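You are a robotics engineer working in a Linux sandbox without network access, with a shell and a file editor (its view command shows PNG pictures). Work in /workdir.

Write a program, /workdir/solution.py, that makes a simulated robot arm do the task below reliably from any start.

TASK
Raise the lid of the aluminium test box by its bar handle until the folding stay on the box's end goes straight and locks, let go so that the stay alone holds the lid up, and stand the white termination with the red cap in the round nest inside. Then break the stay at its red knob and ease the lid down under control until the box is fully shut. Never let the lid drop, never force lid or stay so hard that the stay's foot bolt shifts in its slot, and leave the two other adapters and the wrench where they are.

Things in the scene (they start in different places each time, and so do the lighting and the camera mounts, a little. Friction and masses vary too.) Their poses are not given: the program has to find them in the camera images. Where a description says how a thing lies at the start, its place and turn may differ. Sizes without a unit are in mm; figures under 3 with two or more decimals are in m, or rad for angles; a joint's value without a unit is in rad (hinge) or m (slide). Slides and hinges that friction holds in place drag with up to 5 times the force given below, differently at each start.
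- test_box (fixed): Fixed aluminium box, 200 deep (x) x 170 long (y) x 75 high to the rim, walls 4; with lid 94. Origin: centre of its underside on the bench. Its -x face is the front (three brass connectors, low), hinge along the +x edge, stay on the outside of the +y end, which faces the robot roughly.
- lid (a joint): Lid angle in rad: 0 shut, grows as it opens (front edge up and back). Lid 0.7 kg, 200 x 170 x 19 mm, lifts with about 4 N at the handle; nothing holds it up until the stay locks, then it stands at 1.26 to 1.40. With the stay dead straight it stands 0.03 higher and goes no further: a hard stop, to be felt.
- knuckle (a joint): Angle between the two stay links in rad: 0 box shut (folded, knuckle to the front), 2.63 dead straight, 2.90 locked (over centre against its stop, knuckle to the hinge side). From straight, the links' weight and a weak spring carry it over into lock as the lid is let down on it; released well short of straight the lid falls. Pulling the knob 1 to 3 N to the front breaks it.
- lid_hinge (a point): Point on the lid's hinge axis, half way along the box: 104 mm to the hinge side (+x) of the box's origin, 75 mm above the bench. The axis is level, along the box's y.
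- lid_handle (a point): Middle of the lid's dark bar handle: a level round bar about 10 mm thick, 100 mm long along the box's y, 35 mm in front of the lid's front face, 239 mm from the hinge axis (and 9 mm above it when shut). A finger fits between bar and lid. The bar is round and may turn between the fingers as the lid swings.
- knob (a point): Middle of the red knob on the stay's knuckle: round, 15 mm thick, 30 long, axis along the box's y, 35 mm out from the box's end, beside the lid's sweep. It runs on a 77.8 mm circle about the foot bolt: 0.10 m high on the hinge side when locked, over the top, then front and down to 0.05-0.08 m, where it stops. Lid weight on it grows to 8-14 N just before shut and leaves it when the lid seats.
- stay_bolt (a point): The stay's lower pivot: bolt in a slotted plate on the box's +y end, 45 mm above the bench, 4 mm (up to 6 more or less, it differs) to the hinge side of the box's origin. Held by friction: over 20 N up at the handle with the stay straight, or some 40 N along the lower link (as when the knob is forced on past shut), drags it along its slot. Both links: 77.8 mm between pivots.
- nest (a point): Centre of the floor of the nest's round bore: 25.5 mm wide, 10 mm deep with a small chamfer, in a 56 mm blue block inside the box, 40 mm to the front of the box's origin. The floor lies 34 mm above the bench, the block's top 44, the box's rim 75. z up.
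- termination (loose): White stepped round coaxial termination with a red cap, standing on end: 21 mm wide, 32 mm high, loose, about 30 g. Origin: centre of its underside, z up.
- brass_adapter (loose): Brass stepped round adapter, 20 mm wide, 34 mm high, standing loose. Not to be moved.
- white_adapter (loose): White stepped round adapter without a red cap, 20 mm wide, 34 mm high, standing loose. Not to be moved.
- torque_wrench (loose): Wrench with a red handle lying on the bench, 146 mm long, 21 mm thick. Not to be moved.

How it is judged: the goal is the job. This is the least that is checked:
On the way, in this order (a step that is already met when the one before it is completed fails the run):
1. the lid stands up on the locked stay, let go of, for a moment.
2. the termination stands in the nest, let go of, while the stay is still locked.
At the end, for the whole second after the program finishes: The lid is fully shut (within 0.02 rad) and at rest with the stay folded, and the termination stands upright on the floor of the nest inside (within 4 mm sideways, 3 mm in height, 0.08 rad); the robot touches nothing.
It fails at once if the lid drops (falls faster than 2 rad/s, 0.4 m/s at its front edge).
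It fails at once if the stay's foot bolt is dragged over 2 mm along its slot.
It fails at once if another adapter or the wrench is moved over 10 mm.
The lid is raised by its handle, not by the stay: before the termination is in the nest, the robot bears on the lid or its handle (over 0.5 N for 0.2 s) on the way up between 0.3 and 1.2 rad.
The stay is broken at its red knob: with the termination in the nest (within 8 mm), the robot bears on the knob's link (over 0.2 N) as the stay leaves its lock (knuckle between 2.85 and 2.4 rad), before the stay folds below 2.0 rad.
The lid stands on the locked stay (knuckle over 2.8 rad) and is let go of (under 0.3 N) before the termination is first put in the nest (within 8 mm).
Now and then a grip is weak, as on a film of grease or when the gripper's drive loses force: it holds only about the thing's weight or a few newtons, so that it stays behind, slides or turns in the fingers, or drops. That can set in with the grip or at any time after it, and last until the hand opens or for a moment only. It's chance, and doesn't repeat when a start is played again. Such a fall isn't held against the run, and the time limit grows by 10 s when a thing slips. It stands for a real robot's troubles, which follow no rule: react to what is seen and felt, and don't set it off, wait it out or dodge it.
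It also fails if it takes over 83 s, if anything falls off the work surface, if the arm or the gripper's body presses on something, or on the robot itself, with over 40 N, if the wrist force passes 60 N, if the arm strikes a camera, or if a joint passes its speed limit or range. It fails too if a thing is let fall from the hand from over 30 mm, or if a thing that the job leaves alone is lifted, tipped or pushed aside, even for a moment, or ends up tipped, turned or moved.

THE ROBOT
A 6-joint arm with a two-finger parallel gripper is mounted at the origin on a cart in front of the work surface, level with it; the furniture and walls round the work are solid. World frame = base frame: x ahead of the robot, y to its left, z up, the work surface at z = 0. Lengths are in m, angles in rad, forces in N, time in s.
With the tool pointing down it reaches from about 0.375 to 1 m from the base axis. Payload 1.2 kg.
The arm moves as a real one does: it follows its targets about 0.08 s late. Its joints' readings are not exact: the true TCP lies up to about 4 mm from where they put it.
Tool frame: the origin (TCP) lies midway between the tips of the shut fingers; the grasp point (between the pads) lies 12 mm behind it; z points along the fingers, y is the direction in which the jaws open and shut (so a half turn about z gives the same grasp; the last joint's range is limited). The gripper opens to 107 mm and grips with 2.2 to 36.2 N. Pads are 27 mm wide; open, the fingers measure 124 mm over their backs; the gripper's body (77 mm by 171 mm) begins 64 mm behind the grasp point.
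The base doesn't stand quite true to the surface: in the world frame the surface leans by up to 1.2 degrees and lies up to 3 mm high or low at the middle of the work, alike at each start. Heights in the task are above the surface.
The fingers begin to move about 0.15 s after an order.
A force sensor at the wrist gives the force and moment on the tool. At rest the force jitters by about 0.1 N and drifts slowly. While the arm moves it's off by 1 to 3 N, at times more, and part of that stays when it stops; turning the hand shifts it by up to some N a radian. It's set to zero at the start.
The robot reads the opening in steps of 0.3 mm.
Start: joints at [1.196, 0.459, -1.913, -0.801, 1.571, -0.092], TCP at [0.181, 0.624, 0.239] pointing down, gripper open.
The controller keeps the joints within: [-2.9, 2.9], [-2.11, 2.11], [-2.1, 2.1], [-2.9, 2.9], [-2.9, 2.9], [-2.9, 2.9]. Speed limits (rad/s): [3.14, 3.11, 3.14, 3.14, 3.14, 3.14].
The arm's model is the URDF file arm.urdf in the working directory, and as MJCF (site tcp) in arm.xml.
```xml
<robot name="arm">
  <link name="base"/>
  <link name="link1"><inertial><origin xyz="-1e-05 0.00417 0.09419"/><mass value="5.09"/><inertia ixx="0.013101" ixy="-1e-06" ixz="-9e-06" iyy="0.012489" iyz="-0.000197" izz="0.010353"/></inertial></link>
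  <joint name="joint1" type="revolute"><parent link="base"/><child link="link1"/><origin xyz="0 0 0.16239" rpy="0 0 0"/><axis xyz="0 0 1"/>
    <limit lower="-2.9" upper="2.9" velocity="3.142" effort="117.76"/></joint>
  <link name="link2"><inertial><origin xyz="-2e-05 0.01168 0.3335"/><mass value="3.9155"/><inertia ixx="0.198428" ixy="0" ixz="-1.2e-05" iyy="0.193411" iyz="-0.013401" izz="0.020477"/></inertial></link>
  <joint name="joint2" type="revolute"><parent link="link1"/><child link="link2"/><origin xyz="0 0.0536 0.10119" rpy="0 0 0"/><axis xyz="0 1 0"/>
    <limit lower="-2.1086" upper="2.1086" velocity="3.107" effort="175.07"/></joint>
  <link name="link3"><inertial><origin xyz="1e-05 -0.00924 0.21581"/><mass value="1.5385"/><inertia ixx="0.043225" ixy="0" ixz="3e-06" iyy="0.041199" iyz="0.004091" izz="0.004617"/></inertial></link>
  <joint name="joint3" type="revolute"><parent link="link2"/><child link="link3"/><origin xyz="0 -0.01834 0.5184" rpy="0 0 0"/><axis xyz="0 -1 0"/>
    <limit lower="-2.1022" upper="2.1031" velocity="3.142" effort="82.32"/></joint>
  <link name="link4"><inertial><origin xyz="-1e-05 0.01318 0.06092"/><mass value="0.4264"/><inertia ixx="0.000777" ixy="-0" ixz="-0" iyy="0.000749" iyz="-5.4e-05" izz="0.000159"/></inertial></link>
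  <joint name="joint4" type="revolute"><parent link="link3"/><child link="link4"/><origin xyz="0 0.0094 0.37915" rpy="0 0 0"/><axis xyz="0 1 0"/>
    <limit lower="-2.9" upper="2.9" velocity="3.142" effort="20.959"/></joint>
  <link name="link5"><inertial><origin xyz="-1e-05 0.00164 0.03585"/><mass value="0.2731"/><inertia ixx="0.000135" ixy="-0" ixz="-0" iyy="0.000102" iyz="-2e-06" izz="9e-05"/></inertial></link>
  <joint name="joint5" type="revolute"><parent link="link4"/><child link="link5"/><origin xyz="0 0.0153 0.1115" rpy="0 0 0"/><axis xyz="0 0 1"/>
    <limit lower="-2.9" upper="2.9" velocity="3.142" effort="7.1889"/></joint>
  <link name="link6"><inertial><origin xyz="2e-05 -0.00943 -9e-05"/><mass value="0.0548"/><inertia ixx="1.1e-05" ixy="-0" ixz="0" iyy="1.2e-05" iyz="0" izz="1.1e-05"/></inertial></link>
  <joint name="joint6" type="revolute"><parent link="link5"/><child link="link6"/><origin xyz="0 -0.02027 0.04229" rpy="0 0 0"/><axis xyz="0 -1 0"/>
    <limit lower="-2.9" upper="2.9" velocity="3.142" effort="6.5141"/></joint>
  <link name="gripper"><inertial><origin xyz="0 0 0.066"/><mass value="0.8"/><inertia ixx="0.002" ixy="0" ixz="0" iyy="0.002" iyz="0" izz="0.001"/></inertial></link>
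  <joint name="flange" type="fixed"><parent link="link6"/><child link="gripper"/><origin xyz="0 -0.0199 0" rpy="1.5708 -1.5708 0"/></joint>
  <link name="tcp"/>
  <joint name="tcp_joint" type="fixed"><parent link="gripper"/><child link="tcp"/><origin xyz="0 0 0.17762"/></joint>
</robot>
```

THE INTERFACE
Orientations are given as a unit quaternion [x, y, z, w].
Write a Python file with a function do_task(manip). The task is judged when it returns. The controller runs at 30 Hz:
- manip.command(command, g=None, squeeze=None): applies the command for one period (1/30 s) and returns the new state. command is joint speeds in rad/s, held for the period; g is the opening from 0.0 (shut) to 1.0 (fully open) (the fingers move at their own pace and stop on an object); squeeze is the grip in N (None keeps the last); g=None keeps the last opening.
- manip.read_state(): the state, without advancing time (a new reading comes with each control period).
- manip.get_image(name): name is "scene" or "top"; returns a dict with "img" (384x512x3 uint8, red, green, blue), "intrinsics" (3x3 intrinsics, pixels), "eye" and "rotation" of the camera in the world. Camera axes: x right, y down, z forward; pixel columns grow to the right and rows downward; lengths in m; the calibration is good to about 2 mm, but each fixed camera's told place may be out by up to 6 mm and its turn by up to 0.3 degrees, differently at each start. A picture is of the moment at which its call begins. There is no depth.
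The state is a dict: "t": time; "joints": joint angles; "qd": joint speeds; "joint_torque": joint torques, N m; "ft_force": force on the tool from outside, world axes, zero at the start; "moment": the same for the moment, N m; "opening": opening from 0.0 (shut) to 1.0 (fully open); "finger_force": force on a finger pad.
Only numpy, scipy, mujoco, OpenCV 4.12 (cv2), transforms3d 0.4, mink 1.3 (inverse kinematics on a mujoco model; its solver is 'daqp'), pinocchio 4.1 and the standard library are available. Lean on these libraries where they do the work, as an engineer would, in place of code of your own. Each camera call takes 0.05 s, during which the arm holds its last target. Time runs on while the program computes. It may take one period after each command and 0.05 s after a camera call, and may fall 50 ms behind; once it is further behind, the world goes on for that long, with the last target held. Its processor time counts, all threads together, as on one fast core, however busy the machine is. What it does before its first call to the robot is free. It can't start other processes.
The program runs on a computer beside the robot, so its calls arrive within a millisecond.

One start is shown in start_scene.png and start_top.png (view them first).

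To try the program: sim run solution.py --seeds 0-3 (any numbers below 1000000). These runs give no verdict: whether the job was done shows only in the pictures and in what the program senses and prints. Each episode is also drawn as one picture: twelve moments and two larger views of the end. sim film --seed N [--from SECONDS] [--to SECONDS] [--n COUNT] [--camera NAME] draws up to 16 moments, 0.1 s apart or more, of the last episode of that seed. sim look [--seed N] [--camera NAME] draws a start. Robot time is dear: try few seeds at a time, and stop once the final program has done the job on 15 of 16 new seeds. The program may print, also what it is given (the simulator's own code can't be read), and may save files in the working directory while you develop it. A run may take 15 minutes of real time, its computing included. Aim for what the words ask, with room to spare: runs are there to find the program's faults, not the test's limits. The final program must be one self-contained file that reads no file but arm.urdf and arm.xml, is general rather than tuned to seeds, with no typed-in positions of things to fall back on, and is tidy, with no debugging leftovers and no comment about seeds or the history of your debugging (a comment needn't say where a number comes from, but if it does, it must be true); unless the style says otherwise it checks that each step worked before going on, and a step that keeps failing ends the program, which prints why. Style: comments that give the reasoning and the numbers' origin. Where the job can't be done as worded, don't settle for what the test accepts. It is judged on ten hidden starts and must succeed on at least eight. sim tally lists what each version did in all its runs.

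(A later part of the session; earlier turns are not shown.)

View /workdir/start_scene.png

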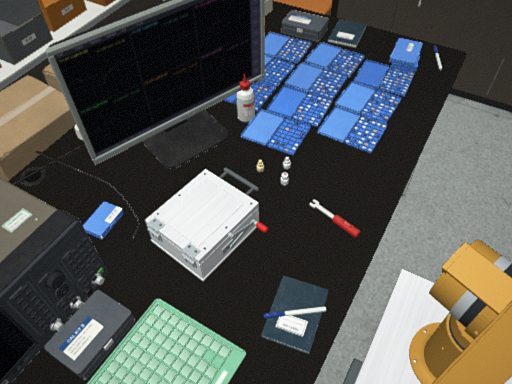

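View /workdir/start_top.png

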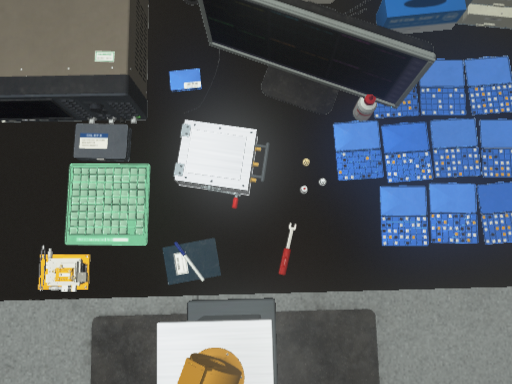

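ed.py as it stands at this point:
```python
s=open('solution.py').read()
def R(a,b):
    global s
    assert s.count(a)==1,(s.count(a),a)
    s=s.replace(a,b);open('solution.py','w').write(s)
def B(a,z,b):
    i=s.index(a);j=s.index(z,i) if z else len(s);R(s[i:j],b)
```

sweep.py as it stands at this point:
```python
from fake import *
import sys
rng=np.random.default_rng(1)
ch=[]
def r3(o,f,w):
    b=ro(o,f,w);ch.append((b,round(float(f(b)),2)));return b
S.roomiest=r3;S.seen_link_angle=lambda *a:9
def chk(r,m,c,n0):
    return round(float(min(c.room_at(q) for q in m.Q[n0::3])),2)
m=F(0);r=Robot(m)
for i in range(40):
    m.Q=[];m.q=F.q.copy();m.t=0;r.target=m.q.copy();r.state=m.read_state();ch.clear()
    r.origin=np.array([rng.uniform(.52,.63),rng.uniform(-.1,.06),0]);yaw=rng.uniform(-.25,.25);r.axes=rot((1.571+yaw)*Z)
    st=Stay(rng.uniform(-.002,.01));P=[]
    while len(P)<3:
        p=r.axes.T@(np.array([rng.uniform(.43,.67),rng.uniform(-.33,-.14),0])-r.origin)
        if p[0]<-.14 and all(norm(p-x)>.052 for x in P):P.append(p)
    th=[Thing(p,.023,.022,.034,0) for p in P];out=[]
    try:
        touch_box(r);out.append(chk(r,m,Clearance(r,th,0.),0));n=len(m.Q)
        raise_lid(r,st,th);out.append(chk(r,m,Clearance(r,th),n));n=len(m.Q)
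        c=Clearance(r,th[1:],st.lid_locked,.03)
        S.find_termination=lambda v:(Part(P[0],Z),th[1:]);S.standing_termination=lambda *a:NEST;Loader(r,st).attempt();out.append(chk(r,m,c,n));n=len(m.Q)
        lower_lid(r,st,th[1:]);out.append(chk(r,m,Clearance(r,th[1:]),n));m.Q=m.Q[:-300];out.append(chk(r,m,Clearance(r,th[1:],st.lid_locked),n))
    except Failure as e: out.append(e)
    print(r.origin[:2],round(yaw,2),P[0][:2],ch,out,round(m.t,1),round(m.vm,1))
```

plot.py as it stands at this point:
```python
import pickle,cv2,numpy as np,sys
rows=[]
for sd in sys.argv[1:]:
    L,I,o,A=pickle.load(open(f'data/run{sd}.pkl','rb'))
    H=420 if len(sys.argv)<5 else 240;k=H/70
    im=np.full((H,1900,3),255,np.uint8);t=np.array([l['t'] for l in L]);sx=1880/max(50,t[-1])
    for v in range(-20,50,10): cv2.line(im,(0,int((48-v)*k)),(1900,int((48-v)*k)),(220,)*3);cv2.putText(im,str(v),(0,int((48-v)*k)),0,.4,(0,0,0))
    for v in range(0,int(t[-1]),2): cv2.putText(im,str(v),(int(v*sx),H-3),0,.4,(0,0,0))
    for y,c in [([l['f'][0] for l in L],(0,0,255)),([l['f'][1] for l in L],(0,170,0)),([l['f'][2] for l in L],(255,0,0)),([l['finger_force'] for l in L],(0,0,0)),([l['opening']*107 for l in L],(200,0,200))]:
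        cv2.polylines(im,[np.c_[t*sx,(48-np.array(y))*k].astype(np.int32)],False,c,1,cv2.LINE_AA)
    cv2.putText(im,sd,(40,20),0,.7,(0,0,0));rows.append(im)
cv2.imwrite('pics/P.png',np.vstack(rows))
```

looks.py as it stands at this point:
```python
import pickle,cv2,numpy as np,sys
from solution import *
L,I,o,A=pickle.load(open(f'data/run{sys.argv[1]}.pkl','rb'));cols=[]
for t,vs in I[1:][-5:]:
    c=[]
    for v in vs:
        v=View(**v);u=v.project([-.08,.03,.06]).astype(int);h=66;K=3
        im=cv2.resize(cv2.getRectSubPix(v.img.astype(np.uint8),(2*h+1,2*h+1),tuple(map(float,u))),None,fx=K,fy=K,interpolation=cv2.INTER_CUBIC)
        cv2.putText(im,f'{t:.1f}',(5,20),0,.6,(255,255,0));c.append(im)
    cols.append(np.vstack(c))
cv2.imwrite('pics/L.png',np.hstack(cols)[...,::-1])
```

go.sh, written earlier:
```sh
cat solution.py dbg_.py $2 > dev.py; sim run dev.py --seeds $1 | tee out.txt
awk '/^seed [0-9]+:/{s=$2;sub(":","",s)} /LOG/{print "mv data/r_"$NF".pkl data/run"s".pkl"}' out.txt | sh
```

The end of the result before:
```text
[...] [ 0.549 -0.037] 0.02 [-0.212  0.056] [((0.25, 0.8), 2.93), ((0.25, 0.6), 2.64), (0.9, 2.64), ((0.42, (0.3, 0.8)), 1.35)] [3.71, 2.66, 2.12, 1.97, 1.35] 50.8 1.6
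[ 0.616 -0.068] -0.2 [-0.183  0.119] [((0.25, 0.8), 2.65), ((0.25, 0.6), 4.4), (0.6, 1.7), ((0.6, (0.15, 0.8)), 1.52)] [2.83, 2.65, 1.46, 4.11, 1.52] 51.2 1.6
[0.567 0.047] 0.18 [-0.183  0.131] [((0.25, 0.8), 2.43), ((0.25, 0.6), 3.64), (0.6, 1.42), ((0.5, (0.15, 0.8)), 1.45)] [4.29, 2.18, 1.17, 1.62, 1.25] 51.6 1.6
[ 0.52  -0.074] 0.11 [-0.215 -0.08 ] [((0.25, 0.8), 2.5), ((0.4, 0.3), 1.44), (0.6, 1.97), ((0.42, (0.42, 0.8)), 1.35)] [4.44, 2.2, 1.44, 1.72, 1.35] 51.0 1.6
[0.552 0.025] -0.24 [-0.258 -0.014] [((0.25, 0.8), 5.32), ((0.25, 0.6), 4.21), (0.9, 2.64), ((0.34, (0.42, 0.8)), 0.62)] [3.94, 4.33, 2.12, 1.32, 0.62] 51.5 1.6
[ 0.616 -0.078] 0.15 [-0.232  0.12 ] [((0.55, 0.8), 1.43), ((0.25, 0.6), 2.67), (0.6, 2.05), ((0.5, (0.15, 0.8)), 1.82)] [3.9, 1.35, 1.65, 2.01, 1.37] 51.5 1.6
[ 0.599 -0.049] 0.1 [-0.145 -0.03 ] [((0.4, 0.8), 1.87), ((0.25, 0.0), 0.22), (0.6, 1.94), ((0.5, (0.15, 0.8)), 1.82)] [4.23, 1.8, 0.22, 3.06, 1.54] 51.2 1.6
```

```bash
cd /workdir; python - <<'E'
from ed import *
R("product([0.25, 0.1, 0.4, 0.55],","product([0.25, 0.1, 0.4, 0.55, 0.17, 0.7],")
R('''    def room(attitude):
        return min(up.room([at_knob(stay.link_locked, snug, *attitude)]),''','''    def way_in(attitude):
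        """In front of the raised lid, over the knob, and round it."""
        locked, axes = at_knob(stay.link_locked, snug, *attitude)
        over = locked + 0.035 * np.cross(axes[:, 1], Y)
        return [(over + [-0.1, -0.03, 0.03], axes), (over, axes), (locked, axes)]

    def room(attitude):
        return min(up.room(way_in(attitude)),''')
R('''    locked, axes = at_knob(stay.link_locked, snug, *attitude)
    over = locked + 0.035 * np.cross(axes[:, 1], Y)

''','''    entry, over_knob, round_knob = way_in(attitude)

''')
R("robot.move(over, axes)\n        return not robot.move(locked, axes,","robot.move(*over_knob)\n        return not robot.move(*round_knob,")
R("robot.solve(over + [-0.1, -0.03, 0.03], axes, Robot.FOLDED_WRIST))  # in front of the lid","robot.solve(*entry, Robot.FOLDED_WRIST))")
E
python sweep.py | tail -1
cat > x_drop.py <<'E'
# development: let the termination go sideways from low over the bench, once, so that it topples
_pk=Loader.pick;_n=[]
def _pick(self,place,axes):
    ok=_pk(self,place,axes)
    if ok and not _n:
        _n.append(1);r=self.robot
        r.move(place+.008*Z,rot(-.75*axes[:,1])@axes);r.jaws(.04);r.wait(.6);return False
    return ok
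Loader.pick=_pick
E
bash go.sh 9 x_weak.py; bash go.sh 11 x_drop.py; python plot.py 9 11; python looks.py 11
```

View /workdir/pics/P.png

View /workdir/pics/L.png

```text
[ 0.599 -0.049] 0.1 [-0.145 -0.03 ] [((0.4, 0.8), 1.87), ((0.17, 0.0), 0.25), (0.9, 2.4), ((0.5, (0.15, 0.8)), 1.82)] [4.23, 1.8, 0.54, 3.06, 1.54] 51.6 1.6
seed 9: ran (58.97 s)
  peaks (forces smoothed over 0.04 s; joint_speed as a share of its limit): {'wrist_N': 9.6, 'joint_speed': 0.51}
  printed:
    0.0 knob_on_curve 0.305 | 0.0 find_stay [5.99  1.361 0.861 2.939] | 4.9 feel [-80.2  59.7 100.1] | 7.4 feel [-110.4   75.7   86. ] | 10.1 feel [-98.2  97.   86. ] | 10.5 touch_box [-1.9 -0.9  2.1] | 10.5 roomiest (0.25, 0.8) | 19.3 feel [115.7  -3.7 315.6] | 21.1 knob_on_curve 0.867 | 23.8 standing_termination None | 23.8 standing_termination [-177.    29.4   -0. ] | 23.8 roomiest (0.25, 0.6) | 23.8 roomiest 0.6 | 30.7 standing_termination None | 30.7 standing_termination [-177.5   28.6    0. ] | 30.7 find_moved_termination [[-177.5, 28.6, 0.0], [0.0, 0.0, 1000.0]] | Trouble: the termination is not yet in the nest.
    30.7 roomiest (0.25, 0.6) | 30.7 roomiest 0.6 | 38.8 feel [-37.9  -3.3  47.6] | 42.0 standing_termination [-40.8  -1.   34. ] | 42.0 roomiest (0.42, (0.3, 0.8)) | Done: the termination is in the nest and the box is shut.
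    LOG 5256758
seed 9 drawn, picture: /workdir/pics/film_25_9.png
1 run
seed 11: ran (76.1 s)
  peaks (forces smoothed over 0.04 s; joint_speed as a share of its limit): {'wrist_N': 14.42, 'joint_speed': 0.56}
  printed:
    0.0 knob_on_curve 0.133 | 0.0 find_stay [-0.789  1.305  0.85   2.764] | 4.8 feel [-80.   59.6  99.3] | 7.7 feel [-105.4   75.6   86.1] | 10.8 feel [-98.   92.5  86. ] | 11.2 touch_box [ 3.1 -5.4  1.3] | 11.2 roomiest (0.25, 0.8) | 19.9 feel [101.5  -3.7 312.9] | 21.7 knob_on_curve 0.838 | 24.6 standing_termination [-267.4  127.2   -0. ] | 24.6 roomiest (0.25, 0.6) | 24.6 roomiest 0.9 | 33.8 standing_termination None | 33.8 standing_termination None | 33.8 find_moved_termination [[-266.2, 126.7, 10.5], [-559.1, 829.1, 0.0]] | Trouble: the termination is not yet in the nest.
    33.8 roomiest ((array([-0.27406212,  0.13834 | 43.9 feel [-267.4  126.9   13.8] | 47.0 standing_termination None | 47.0 standing_termination [-266.4  126.     0. ] | 47.0 find_moved_termination [[-266.4, 126.0, 0.0], [0.0, 0.0, 1000.0]] | Trouble: the termination is not yet in the nest.
    47.0 roomiest (0.25, 0.6) | 47.0 roomiest 0.9 | 55.5 feel [-37.1  -2.6  48.5] | 58.9 standing_termination [-40.2  -1.   34. ] | 58.9 roomiest (0.42, (0.42, 0.8)) | Done: the termination is in the nest and the box is shut.
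    LOG 5717600
seed 11 drawn, picture: /workdir/pics/film_26_11.png
1 run
```

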